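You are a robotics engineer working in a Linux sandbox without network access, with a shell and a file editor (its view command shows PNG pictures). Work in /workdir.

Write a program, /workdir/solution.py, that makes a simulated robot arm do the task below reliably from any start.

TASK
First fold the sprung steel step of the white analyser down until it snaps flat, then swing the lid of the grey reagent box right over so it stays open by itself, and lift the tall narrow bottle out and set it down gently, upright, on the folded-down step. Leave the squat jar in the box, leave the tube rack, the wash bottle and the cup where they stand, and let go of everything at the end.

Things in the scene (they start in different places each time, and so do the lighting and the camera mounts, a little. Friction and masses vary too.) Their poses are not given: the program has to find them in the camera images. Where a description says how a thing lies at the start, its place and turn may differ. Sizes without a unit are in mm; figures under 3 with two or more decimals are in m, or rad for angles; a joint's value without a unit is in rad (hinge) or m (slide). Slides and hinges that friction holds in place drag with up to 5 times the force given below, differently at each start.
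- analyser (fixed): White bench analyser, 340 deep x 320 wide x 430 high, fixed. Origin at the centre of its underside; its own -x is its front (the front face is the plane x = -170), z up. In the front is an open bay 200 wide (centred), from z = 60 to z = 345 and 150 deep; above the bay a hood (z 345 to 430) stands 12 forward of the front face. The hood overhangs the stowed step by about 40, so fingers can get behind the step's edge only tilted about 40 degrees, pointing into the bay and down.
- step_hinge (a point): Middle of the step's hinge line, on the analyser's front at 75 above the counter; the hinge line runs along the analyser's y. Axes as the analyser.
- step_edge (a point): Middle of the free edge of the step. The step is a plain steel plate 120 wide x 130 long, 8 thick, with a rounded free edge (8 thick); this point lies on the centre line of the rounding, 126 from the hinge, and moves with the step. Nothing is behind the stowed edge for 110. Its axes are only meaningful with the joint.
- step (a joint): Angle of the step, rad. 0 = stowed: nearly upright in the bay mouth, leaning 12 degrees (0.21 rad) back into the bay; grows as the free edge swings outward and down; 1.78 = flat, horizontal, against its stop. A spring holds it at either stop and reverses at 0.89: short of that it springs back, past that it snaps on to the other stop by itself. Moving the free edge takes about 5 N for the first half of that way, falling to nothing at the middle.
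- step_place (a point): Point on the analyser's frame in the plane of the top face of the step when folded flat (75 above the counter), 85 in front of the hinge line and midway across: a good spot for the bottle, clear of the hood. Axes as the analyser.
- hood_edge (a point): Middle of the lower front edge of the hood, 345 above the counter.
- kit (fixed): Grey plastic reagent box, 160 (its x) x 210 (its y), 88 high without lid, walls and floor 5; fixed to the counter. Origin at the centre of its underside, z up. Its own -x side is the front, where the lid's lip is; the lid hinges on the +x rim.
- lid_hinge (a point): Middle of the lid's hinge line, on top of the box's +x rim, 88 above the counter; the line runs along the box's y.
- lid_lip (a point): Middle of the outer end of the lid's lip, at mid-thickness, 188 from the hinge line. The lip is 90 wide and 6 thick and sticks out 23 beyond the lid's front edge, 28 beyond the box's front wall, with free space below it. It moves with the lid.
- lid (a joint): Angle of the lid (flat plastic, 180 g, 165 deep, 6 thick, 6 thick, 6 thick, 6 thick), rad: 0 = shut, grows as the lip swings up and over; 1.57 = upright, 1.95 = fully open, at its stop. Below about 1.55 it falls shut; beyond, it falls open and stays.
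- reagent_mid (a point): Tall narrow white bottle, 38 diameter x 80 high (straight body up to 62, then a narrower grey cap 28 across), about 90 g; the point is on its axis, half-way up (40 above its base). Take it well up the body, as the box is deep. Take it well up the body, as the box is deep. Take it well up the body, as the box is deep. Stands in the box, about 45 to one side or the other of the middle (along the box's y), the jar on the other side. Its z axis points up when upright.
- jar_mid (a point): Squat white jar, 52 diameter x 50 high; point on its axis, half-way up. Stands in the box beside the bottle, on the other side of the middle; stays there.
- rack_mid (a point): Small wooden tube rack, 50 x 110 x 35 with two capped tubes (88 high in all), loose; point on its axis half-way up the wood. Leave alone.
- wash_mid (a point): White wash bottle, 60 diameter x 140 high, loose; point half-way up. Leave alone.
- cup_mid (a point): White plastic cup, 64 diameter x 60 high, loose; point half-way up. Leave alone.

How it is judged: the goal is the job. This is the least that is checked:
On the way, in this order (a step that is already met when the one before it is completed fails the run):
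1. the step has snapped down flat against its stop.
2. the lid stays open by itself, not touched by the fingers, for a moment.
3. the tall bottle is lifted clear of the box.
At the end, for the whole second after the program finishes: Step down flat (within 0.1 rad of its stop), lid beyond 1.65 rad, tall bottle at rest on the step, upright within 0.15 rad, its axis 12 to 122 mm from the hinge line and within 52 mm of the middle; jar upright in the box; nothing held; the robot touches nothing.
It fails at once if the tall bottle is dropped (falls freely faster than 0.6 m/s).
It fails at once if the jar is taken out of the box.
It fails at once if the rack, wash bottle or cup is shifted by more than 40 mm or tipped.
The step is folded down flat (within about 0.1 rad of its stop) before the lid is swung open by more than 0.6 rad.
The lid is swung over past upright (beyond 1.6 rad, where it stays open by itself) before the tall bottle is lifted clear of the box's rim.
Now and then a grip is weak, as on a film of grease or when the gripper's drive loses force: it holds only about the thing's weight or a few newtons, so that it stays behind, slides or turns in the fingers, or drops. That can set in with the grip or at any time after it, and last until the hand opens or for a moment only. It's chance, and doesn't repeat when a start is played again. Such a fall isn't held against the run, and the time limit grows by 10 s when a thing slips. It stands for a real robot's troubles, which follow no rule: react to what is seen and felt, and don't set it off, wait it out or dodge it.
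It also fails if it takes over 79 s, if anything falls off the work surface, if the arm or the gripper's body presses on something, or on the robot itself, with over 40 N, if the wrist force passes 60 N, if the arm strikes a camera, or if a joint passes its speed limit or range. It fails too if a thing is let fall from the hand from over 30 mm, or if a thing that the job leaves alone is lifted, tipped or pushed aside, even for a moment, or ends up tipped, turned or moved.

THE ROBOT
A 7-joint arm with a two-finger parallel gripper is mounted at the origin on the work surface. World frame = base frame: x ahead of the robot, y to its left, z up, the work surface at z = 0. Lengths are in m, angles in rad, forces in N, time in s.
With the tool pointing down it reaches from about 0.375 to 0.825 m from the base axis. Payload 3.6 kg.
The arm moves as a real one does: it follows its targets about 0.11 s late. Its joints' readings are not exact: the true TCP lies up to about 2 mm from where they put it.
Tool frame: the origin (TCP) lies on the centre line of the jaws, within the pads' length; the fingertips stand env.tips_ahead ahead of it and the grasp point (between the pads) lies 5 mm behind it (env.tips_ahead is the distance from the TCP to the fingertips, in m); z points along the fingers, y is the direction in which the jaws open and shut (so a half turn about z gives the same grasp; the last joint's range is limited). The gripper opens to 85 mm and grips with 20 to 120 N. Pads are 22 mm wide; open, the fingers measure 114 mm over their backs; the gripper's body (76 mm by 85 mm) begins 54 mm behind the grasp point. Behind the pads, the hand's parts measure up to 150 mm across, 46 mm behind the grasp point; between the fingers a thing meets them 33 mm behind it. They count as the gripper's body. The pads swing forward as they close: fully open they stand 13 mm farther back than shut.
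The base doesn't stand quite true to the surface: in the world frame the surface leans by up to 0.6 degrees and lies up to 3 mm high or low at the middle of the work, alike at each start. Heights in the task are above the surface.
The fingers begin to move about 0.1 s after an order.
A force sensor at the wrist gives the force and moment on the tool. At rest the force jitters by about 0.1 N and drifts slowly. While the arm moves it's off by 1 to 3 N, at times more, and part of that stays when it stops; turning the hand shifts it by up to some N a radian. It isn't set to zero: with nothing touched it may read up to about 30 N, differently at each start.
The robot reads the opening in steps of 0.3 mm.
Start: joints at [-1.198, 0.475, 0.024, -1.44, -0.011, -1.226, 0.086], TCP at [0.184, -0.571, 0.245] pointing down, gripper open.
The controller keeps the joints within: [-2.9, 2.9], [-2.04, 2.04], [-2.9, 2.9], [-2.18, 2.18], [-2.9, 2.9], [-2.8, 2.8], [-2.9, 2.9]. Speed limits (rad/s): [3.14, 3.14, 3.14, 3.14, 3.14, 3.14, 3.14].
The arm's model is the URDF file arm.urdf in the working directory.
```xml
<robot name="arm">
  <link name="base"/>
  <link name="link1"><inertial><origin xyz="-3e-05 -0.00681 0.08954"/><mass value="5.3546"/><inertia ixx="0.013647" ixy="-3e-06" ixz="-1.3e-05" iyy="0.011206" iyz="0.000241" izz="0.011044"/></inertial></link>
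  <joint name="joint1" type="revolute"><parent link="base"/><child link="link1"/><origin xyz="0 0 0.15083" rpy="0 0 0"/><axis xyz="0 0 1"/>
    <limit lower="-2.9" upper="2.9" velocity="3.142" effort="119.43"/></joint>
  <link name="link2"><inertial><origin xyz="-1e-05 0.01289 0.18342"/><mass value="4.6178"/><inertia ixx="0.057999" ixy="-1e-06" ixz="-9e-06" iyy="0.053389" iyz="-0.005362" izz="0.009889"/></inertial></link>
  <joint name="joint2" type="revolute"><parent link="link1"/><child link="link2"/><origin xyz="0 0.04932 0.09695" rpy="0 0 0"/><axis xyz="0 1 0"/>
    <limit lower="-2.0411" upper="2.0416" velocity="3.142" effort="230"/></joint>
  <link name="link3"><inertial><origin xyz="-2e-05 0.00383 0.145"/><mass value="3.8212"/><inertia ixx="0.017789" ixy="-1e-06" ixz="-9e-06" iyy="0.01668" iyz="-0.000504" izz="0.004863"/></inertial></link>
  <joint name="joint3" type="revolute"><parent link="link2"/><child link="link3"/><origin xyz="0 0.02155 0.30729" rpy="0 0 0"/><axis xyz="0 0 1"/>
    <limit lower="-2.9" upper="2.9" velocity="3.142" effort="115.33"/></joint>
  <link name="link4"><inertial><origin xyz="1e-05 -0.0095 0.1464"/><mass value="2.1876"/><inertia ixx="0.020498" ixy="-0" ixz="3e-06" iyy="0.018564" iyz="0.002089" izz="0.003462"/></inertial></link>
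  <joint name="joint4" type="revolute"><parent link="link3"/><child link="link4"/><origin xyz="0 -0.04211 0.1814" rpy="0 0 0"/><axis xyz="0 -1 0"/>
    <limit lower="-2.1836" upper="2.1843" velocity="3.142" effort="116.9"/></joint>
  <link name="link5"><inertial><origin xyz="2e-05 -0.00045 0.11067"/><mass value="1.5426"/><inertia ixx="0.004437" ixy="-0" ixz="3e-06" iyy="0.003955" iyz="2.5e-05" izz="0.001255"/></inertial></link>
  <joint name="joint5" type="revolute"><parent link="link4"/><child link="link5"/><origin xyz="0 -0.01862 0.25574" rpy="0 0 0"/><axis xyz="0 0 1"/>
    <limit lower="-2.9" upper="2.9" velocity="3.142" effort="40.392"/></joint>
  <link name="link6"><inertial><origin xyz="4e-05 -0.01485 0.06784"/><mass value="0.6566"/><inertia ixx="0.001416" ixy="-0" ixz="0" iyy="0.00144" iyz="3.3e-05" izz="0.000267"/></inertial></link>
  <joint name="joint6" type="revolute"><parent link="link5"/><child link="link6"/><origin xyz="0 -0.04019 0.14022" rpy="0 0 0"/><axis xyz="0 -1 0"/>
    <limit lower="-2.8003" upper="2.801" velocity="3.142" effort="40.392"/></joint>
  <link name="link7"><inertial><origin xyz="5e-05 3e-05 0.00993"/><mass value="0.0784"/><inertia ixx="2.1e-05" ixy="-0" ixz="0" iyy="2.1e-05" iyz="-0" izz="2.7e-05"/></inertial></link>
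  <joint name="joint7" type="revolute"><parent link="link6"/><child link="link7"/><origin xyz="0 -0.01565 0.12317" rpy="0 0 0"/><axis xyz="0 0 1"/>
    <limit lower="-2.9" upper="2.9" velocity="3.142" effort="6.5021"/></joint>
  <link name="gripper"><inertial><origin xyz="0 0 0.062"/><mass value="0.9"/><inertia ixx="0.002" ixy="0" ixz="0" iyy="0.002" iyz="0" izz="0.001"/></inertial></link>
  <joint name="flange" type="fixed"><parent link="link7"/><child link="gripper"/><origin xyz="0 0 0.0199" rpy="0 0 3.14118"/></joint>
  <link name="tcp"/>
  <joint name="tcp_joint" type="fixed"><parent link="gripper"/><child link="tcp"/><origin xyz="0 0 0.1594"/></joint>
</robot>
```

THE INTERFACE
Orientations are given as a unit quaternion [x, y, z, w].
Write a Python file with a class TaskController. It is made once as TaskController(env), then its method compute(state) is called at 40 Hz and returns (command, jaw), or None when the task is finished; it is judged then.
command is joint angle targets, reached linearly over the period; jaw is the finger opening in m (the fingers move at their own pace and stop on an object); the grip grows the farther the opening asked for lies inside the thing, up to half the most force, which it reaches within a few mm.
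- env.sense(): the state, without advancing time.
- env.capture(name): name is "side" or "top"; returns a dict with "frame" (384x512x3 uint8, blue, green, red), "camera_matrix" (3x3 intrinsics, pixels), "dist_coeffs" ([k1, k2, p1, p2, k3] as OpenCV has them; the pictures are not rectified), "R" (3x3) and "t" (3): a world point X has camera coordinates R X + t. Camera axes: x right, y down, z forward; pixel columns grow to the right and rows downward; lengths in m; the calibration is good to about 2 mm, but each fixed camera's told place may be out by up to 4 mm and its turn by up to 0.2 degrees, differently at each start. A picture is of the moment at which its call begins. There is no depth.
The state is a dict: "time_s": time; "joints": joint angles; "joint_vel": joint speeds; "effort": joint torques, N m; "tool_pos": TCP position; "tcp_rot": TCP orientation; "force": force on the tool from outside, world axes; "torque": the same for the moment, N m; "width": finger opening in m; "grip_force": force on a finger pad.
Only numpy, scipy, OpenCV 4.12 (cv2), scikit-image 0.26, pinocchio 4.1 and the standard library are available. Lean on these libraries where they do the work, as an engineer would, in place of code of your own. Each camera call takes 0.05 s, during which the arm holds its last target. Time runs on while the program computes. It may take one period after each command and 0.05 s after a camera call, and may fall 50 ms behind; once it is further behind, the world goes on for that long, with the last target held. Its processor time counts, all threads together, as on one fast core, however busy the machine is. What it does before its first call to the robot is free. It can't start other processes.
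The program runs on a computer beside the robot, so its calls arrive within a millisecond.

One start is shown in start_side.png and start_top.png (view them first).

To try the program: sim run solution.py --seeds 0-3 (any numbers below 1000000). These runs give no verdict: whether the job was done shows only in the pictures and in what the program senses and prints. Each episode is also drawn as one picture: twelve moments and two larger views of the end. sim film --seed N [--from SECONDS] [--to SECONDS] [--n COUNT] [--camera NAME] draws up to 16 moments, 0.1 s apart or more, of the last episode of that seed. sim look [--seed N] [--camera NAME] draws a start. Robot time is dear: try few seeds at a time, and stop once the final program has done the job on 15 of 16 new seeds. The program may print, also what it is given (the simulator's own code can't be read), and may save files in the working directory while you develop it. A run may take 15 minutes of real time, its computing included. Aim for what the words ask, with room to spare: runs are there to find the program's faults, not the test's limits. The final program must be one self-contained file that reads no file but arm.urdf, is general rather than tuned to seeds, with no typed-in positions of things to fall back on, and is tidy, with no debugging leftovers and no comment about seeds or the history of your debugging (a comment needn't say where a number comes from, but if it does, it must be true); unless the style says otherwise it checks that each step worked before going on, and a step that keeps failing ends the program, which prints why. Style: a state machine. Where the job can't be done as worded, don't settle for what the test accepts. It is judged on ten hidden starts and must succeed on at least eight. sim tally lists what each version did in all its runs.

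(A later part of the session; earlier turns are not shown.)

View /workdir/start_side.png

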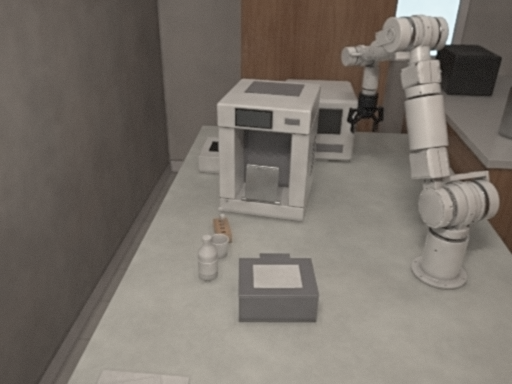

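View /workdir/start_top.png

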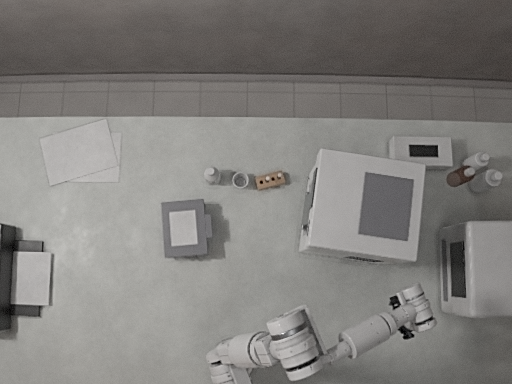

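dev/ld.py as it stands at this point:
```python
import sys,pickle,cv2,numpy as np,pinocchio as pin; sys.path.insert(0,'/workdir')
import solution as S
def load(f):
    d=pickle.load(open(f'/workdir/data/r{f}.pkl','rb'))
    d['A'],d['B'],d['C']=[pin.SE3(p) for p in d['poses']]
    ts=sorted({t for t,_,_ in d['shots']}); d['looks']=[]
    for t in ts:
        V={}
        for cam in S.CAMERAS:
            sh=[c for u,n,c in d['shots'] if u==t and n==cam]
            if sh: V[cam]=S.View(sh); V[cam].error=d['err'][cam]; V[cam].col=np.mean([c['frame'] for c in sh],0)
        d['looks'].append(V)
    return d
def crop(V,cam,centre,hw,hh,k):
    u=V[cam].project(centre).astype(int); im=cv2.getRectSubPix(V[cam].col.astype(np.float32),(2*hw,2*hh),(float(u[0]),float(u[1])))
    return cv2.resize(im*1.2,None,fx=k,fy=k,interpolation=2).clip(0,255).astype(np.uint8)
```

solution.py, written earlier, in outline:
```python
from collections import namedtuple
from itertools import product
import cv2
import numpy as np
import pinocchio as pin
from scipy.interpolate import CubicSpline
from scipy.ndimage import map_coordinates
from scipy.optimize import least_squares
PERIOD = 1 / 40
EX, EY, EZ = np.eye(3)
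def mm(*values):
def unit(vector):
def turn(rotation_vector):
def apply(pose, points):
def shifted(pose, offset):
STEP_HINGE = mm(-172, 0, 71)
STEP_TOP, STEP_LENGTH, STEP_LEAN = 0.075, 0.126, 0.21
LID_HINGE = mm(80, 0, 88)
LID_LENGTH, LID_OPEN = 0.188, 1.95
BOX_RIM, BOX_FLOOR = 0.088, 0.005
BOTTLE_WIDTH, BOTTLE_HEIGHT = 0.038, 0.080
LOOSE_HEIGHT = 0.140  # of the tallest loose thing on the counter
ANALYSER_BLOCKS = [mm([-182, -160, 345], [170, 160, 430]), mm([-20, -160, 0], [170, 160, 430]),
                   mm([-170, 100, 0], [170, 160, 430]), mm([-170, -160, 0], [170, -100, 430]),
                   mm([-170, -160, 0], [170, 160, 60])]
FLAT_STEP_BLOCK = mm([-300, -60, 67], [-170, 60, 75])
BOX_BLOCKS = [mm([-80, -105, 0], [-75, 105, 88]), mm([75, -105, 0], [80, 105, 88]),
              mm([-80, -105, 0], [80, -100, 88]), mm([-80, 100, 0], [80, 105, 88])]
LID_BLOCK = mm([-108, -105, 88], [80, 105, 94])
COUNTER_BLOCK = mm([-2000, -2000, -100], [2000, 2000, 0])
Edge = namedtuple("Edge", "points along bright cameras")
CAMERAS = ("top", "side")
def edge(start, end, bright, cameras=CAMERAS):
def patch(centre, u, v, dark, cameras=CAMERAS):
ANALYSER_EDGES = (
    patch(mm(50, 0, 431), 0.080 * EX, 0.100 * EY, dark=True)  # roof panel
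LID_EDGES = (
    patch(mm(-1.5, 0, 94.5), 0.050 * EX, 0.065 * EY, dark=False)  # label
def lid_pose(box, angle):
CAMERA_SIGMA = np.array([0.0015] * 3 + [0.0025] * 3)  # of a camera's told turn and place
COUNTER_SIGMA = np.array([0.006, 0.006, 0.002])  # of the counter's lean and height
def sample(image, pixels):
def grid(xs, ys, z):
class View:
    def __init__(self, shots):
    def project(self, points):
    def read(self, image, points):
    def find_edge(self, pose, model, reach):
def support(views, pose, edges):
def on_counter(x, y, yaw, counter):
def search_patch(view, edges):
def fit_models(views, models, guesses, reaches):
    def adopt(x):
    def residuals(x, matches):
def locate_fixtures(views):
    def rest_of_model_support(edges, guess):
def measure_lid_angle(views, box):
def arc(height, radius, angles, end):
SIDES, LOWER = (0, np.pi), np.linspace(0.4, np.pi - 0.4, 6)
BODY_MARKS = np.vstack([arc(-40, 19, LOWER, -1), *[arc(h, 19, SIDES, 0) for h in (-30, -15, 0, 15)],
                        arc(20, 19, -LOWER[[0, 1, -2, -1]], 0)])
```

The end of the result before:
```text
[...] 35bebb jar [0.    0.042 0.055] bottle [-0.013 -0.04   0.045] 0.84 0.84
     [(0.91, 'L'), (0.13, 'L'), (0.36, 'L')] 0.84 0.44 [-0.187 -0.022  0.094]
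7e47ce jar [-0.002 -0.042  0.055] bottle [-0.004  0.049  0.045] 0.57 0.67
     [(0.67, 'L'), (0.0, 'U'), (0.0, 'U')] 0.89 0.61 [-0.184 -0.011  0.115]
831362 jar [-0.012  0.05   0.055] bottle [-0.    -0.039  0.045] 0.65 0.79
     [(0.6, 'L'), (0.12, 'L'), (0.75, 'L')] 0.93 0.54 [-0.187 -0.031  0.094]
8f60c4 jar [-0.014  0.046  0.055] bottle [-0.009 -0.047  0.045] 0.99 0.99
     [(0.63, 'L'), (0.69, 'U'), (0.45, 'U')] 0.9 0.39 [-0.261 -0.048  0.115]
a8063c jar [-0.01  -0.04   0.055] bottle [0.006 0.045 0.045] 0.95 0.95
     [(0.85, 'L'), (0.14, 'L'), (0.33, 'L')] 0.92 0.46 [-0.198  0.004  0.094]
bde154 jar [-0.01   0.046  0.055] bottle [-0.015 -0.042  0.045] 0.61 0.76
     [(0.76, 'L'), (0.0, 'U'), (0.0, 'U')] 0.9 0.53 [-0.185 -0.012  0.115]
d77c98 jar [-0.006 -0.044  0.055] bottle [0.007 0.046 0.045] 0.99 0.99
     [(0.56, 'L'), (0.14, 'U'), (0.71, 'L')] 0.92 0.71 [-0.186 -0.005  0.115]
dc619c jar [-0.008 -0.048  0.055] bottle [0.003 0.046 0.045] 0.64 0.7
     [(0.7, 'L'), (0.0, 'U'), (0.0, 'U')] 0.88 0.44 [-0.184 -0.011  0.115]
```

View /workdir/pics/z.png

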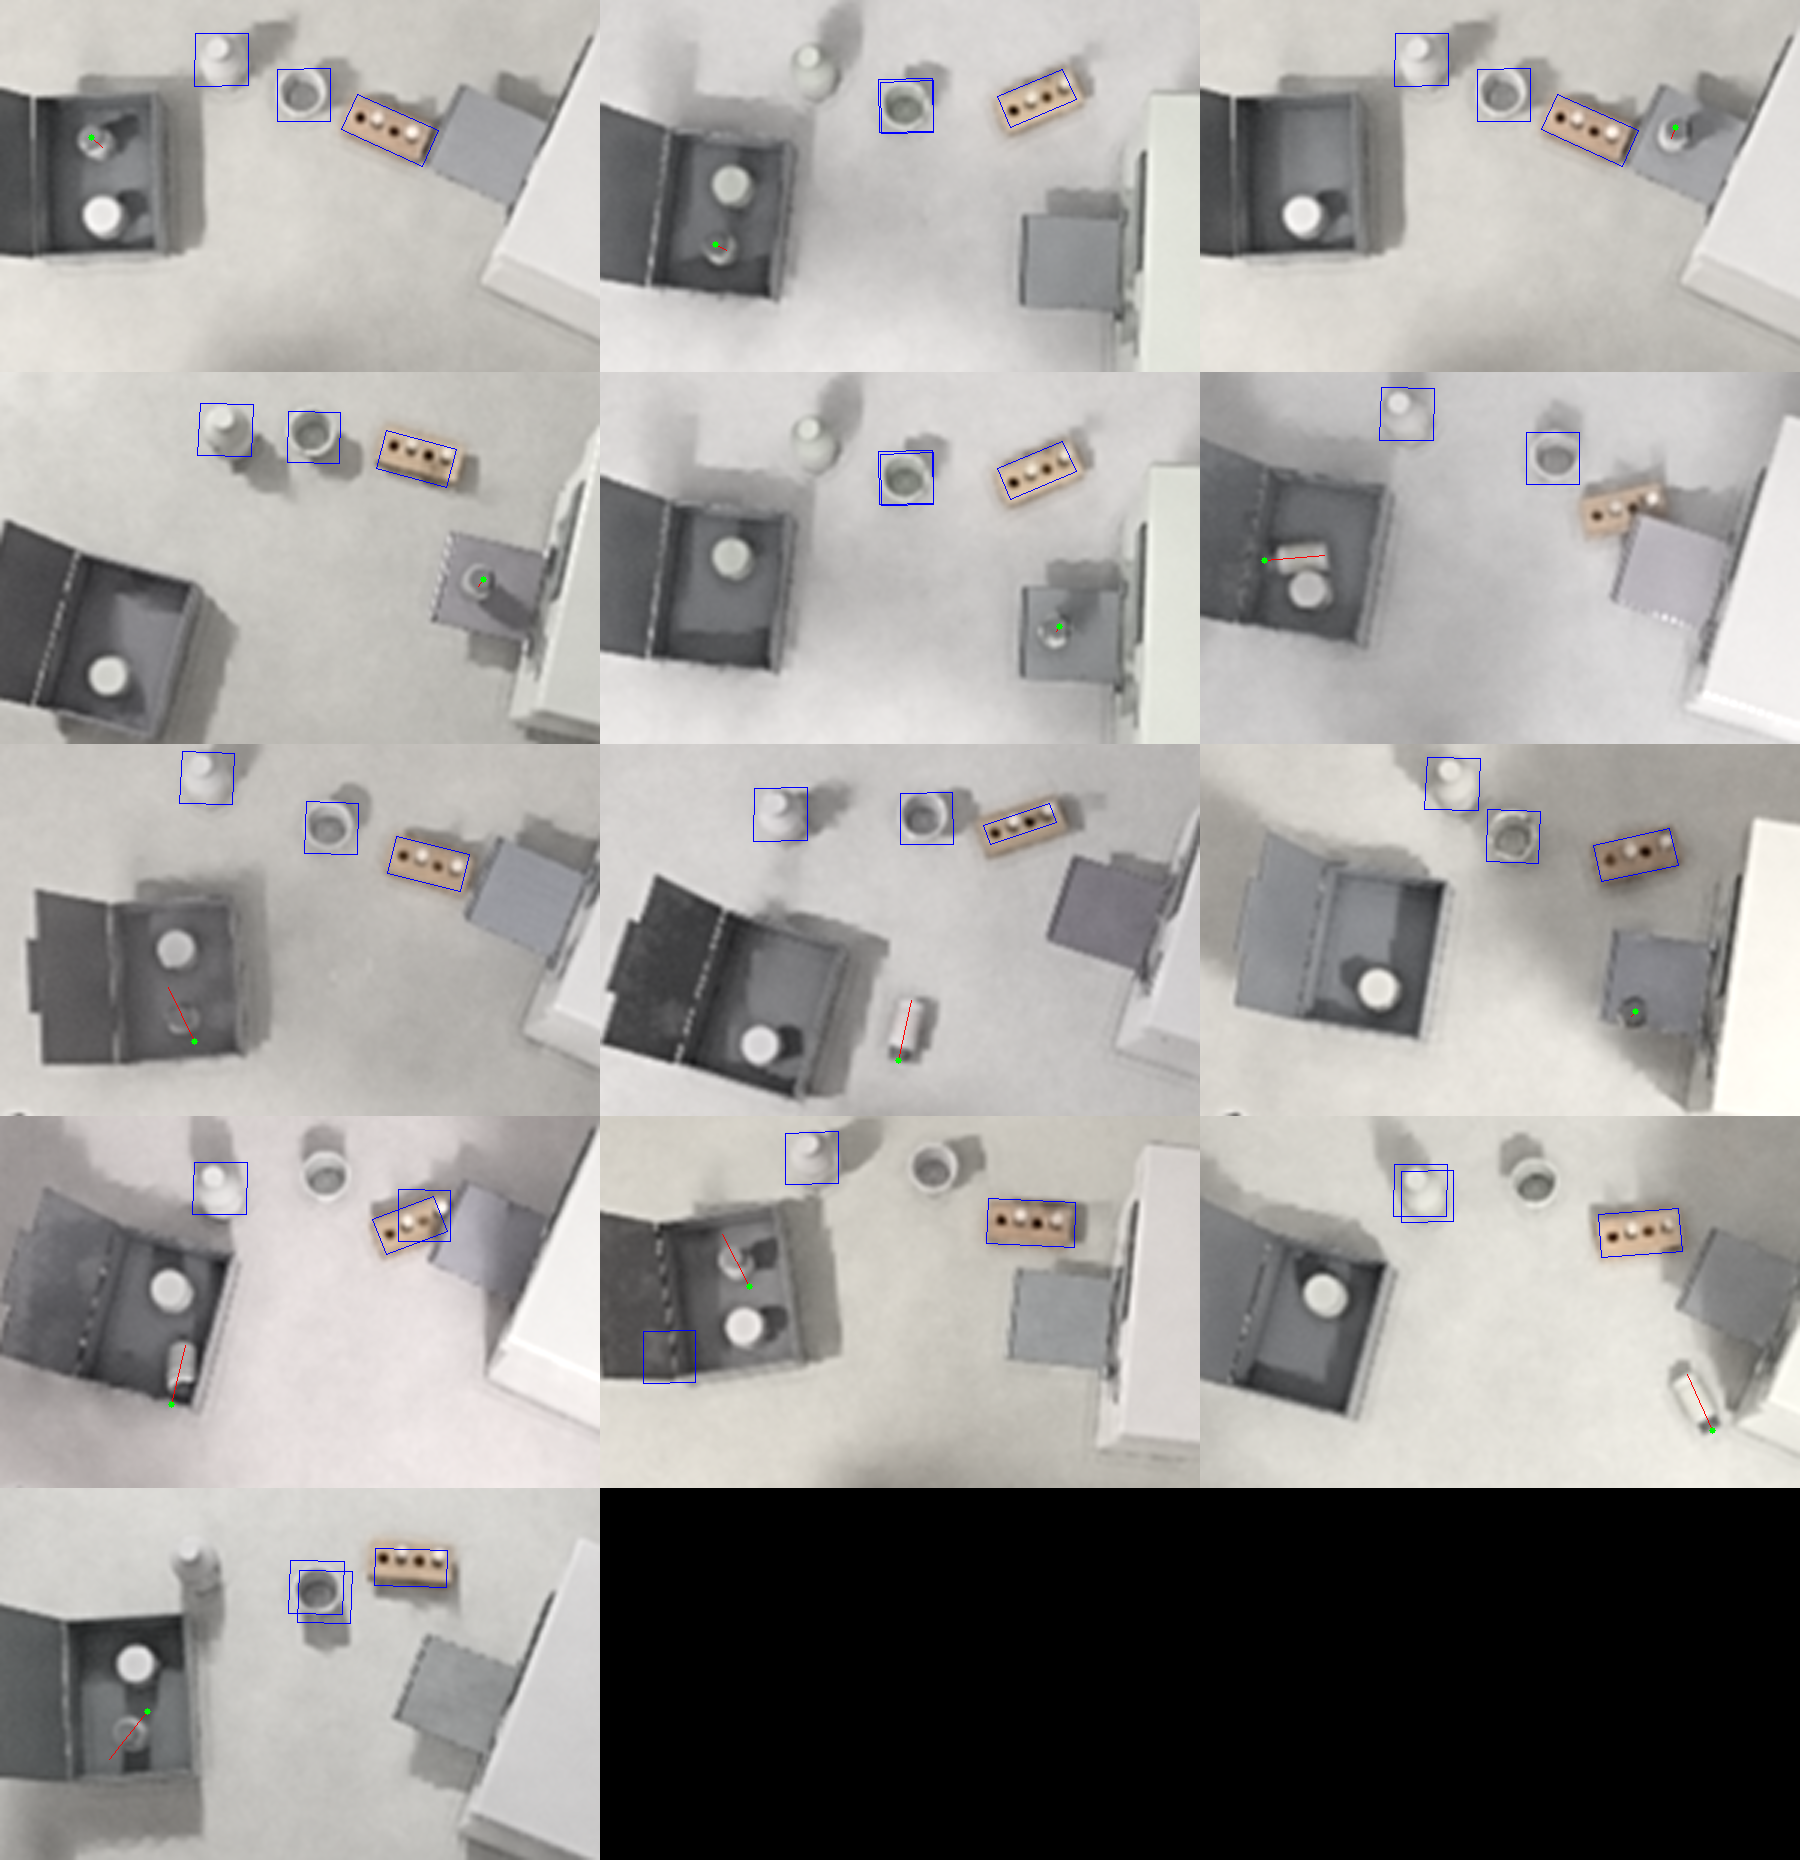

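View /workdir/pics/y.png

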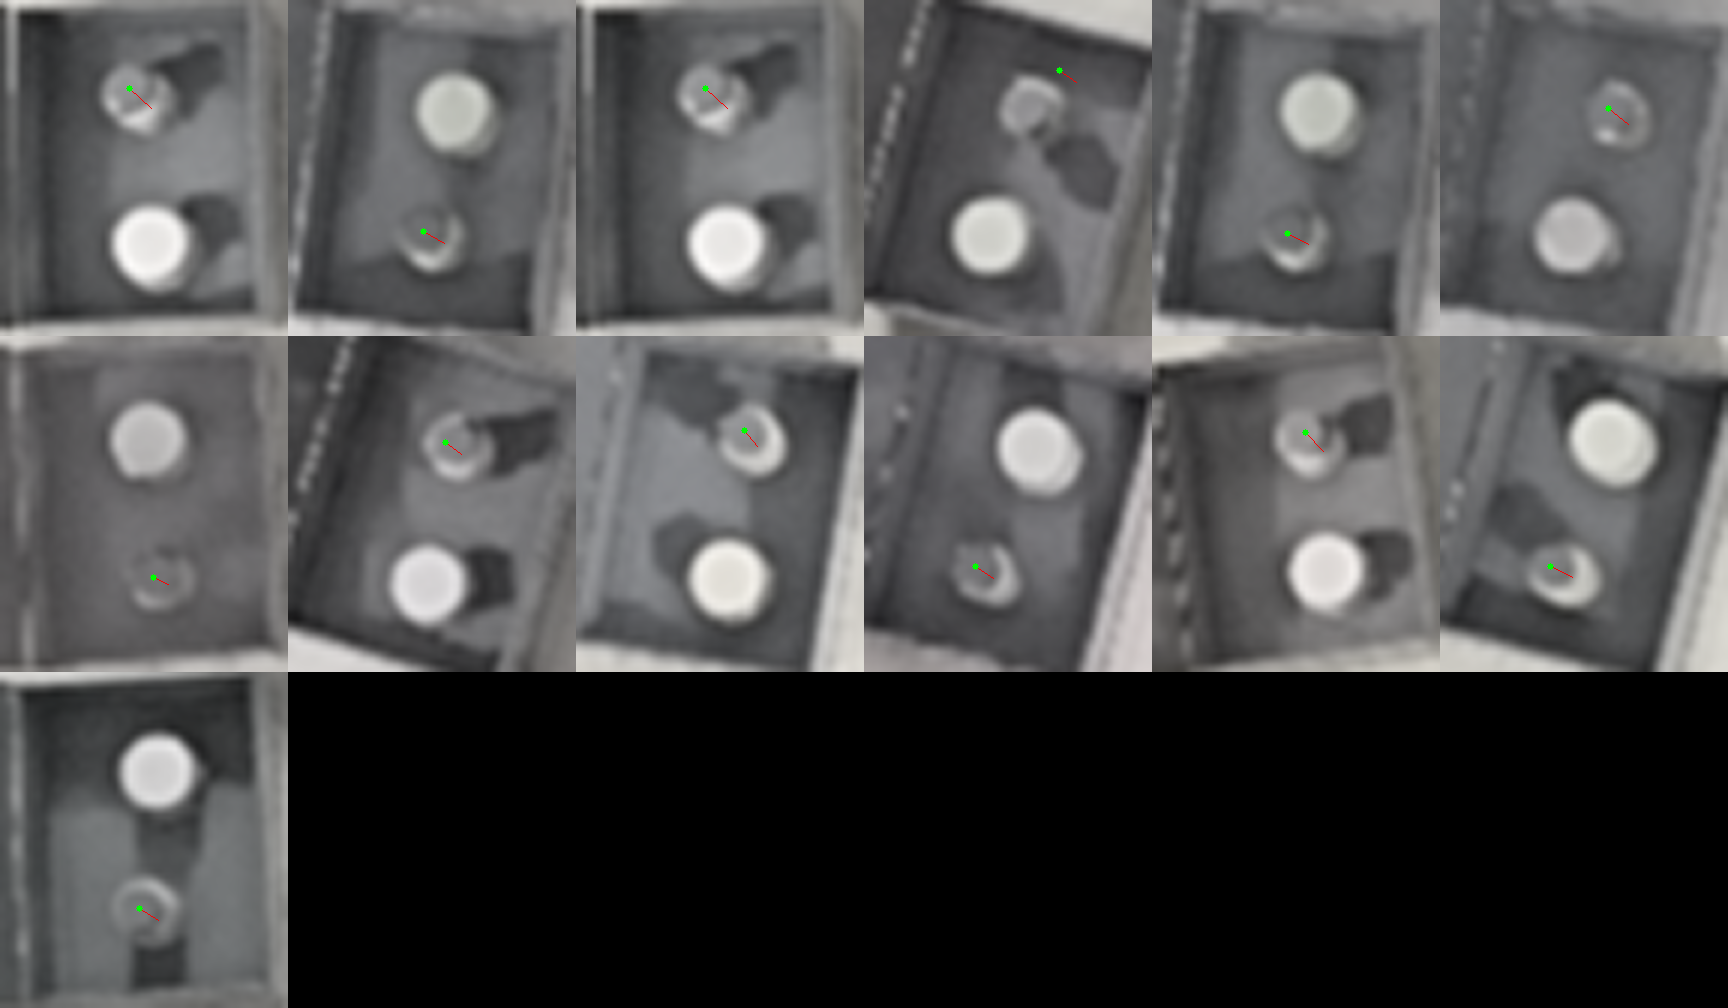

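```bash
cd /workdir; cat > dev/tb.py <<'E'
import sys,glob,time; sys.path.insert(0,'/workdir/dev')
from ld import *
from solution import *
np.set_printoptions(suppress=True,precision=2,linewidth=250)
RING=np.linspace(0,2*np.pi,16,endpoint=False)
def scores(v,m):
    oc=lambda k:outline_contrast(v,v.log,m,EZ,k)
    sh=oc(arc(20,19,RING,0)); lo=oc(np.array([(-.03 if np.sin(a)>0 else .02,.019,a,0) for a in RING])); inn=-oc(arc(32,13,RING,0))
    out=np.maximum(sh,lo); T=lambda c,s:np.tanh(c/s)
    sec=lambda c:np.sort(c,1)[:,:10].mean(1)
    return [T(out,.12).mean(1), sec(T(out,.12)), .7*T(out,.12).mean(1)+.3*T(inn,.12).mean(1), .7*sec(T(out,.12))+.3*T(inn,.12).mean(1),.5*T(out,.2).mean(1)+.5*T(inn,.2).mean(1),.7*T(sh,.12).mean(1)+.3*T(inn,.12).mean(1)]
for g in sorted(glob.glob('/workdir/data/r*.pkl')):
    f=g[15:-4];d=load(f);B=d['B']
    for V in d['looks'][1:]:
        v=V['top'];jar=find_jar(v,B);G=grid(np.arange(-56,57,1.5)/1000,np.arange(-80,81,1.5)/1000,.045).reshape(-1,3);m=apply(B,G)
        ok=np.linalg.norm((m-jar)[:,:2],axis=1)>.042;m=m[ok];G=G[ok];s=f[:9].ljust(10)
        for sc in scores(v,m):
            i=sc.argmax();s+=f"({G[i,0]*1e3:5.1f},{G[i,1]*1e3:5.1f}) {sc[i]:.2f}/{sc[np.linalg.norm(G-G[i],axis=1)>.012].max():.2f} "
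        def score(mi,ax,so):
            c=np.tanh(np.hstack([outline_contrast(v,v.log,mi,ax,BODY_MARKS),-outline_contrast(v,v.log,mi,ax,NECK_MARKS)])/.25)
            return np.sort(c,1)[:,:16].mean(1)*(np.linalg.norm((mi-jar)[:,:2],axis=1)>.038)-(ax[2]>0)
        r=fit_bottle(score,apply(B,grid(np.arange(-56,57,4)/1000,np.arange(-80,81,4)/1000,.005).reshape(-1,3)),True)
        print(s,f'L{r.score:.2f}')
E
OMP_NUM_THREADS=1 python3 dev/tb.py
```

```text
24307.354 ( 10.0,-48.5) 0.97/0.69 ( 10.0,-48.5) 0.95/0.51 (  2.5,-45.5) 0.76/0.42 (  4.0,-45.5) 0.73/0.24 (  2.5,-45.5) 0.57/0.32 (  2.5,-45.5) 0.76/0.31  L0.40
24307.563 ( -2.0, 47.5) 0.79/0.68 ( -0.5, 47.5) 0.66/0.52 ( -5.0, 44.5) 0.55/0.40 ( -2.0, 47.5) 0.42/0.25 ( -5.0, 43.0) 0.45/0.28 ( -5.0, 44.5) 0.55/0.30  L0.32
24478.648 (  5.5,-45.5) 0.97/0.63 (  5.5,-45.5) 0.96/0.45 (  2.5,-45.5) 0.77/0.46 (  2.5,-45.5) 0.74/0.30 (  2.5,-45.5) 0.57/0.35 (  2.5,-45.5) 0.77/0.31  L0.42
24478.648 (-56.0, 71.5) 0.61/0.47 (-56.0, 71.5) 0.43/0.27 ( 56.5, 55.0) 0.33/0.30 ( 28.0, -2.0) 0.17/0.16 ( 56.5, 64.0) 0.28/0.26 (-42.5, -0.5) 0.27/0.23  L0.22
24478.746 ( -2.0,-48.5) 0.94/0.67 ( -2.0,-48.5) 0.90/0.55 ( -6.5,-44.0) 0.66/0.45 ( -5.0,-44.0) 0.61/0.29 ( -5.0,-44.0) 0.43/0.30 ( -6.5,-44.0) 0.52/0.37  L0.50
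24478.746 (  1.0,-50.0) 0.57/0.56 ( 40.0, 74.5) 0.39/0.37 (-53.0, 73.0) 0.33/0.32 (-53.0, 74.5) 0.19/0.17 ( 55.0, 49.0) 0.24/0.23 ( 19.0,-74.0) 0.27/0.26  L0.19
24479.136 ( -2.0, 47.5) 0.81/0.66 ( -2.0, 47.5) 0.69/0.50 ( -5.0, 44.5) 0.53/0.39 ( -2.0, 47.5) 0.43/0.23 ( -5.0, 43.0) 0.43/0.30 ( -5.0, 44.5) 0.53/0.31  L0.33
24479.136 ( 44.5, 44.5) 0.63/0.55 ( 44.5, 44.5) 0.45/0.41 ( 44.5, 44.5) 0.34/0.31 ( 44.5, 44.5) 0.21/0.20 ( 55.0,-65.0) 0.22/0.20 ( 38.5, 43.0) 0.29/0.29  L0.23
35bebb    (-14.0,-44.0) 0.92/0.53 (-14.0,-44.0) 0.87/0.31 (-17.0,-38.0) 0.75/0.33 (-17.0,-38.0) 0.70/0.18 (-18.5,-38.0) 0.56/0.24 (-17.0,-38.0) 0.75/0.24  L0.24
35bebb    ( 29.5,  5.5) 0.84/0.76 ( 29.5,  5.5) 0.74/0.63 ( 23.5,  4.0) 0.42/0.35 ( 25.0,  4.0) 0.33/0.23 ( 53.5, -2.0) 0.36/0.28 ( 23.5,  4.0) 0.39/0.33  L0.71
7e47ce    ( -8.0, 52.0) 0.76/0.42 ( -8.0, 52.0) 0.63/0.28 ( -8.0, 52.0) 0.54/0.31 ( -8.0, 52.0) 0.45/0.21 ( -6.5, 52.0) 0.33/0.20 ( -8.0, 52.0) 0.54/0.30  L0.27
831362    (  1.0,-39.5) 0.91/0.64 (  1.0,-39.5) 0.86/0.46 ( -3.5,-38.0) 0.68/0.45 ( -3.5,-38.0) 0.63/0.31 ( -5.0,-41.0) 0.49/0.34 ( -5.0,-41.0) 0.62/0.33  L0.46
831362    ( 40.0, 71.5) 0.56/0.51 ( 40.0, 71.5) 0.36/0.32 ( 38.5, 71.5) 0.38/0.38 ( 37.0, 44.5) 0.26/0.25 (-56.0, 44.5) 0.26/0.22 ( 29.5, 73.0) 0.30/0.29  L0.23
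8f60c4    ( -9.5,-48.5) 0.99/0.63 ( -9.5,-48.5) 0.99/0.48 (-12.5,-45.5) 0.88/0.45 (-12.5,-45.5) 0.86/0.26 (-12.5,-45.5) 0.74/0.40 (-12.5,-45.5) 0.86/0.35  L0.39
8f60c4    ( 41.5, 61.0) 0.63/0.60 ( 41.5, 61.0) 0.46/0.43 ( 29.5, 71.5) 0.33/0.33 ( 29.5, 71.5) 0.22/0.20 ( 56.5, 50.5) 0.23/0.19 ( 29.5, 71.5) 0.33/0.30  L0.23
a8063c    (  5.5, 46.0) 0.97/0.72 (  5.5, 46.0) 0.96/0.56 (  2.5, 44.5) 0.77/0.43 (  4.0, 44.5) 0.75/0.31 (  2.5, 46.0) 0.61/0.27 (  1.0, 47.5) 0.76/0.36  L0.35
a8063c    (-50.0, 71.5) 0.88/0.87 (-50.0, 71.5) 0.81/0.79 (-48.5, 56.5) 0.52/0.49 (-50.0, 46.0) 0.46/0.43 (-35.0, 17.5) 0.35/0.31 (-48.5, 58.0) 0.49/0.47  L0.65
bde154    ( -8.0,-41.0) 0.93/0.73 ( -8.0,-41.0) 0.90/0.59 (-11.0,-41.0) 0.56/0.45 (-11.0,-41.0) 0.51/0.36 (-20.0,-39.5) 0.36/0.26 (-17.0,-38.0) 0.44/0.35  L0.45
d77c98    (  5.5, 47.5) 0.98/0.68 (  5.5, 47.5) 0.97/0.55 (  2.5, 47.5) 0.83/0.42 (  2.5, 47.5) 0.81/0.31 (  2.5, 47.5) 0.68/0.31 (  2.5, 47.5) 0.79/0.35  L0.43
d77c98    ( -6.5, 49.0) 0.52/0.50 (-18.5, 49.0) 0.29/0.28 ( -8.0, 47.5) 0.32/0.29 ( -8.0, 47.5) 0.16/0.13 ( 31.0,-65.0) 0.24/0.24 (-18.5, 10.0) 0.29/0.29  L0.18
dc619c    (  5.5, 44.5) 0.93/0.66 (  5.5, 44.5) 0.89/0.56 (  4.0, 44.5) 0.73/0.39 (  4.0, 44.5) 0.68/0.29 (  2.5, 44.5) 0.55/0.35 (  4.0, 44.5) 0.58/0.35  L0.32
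```

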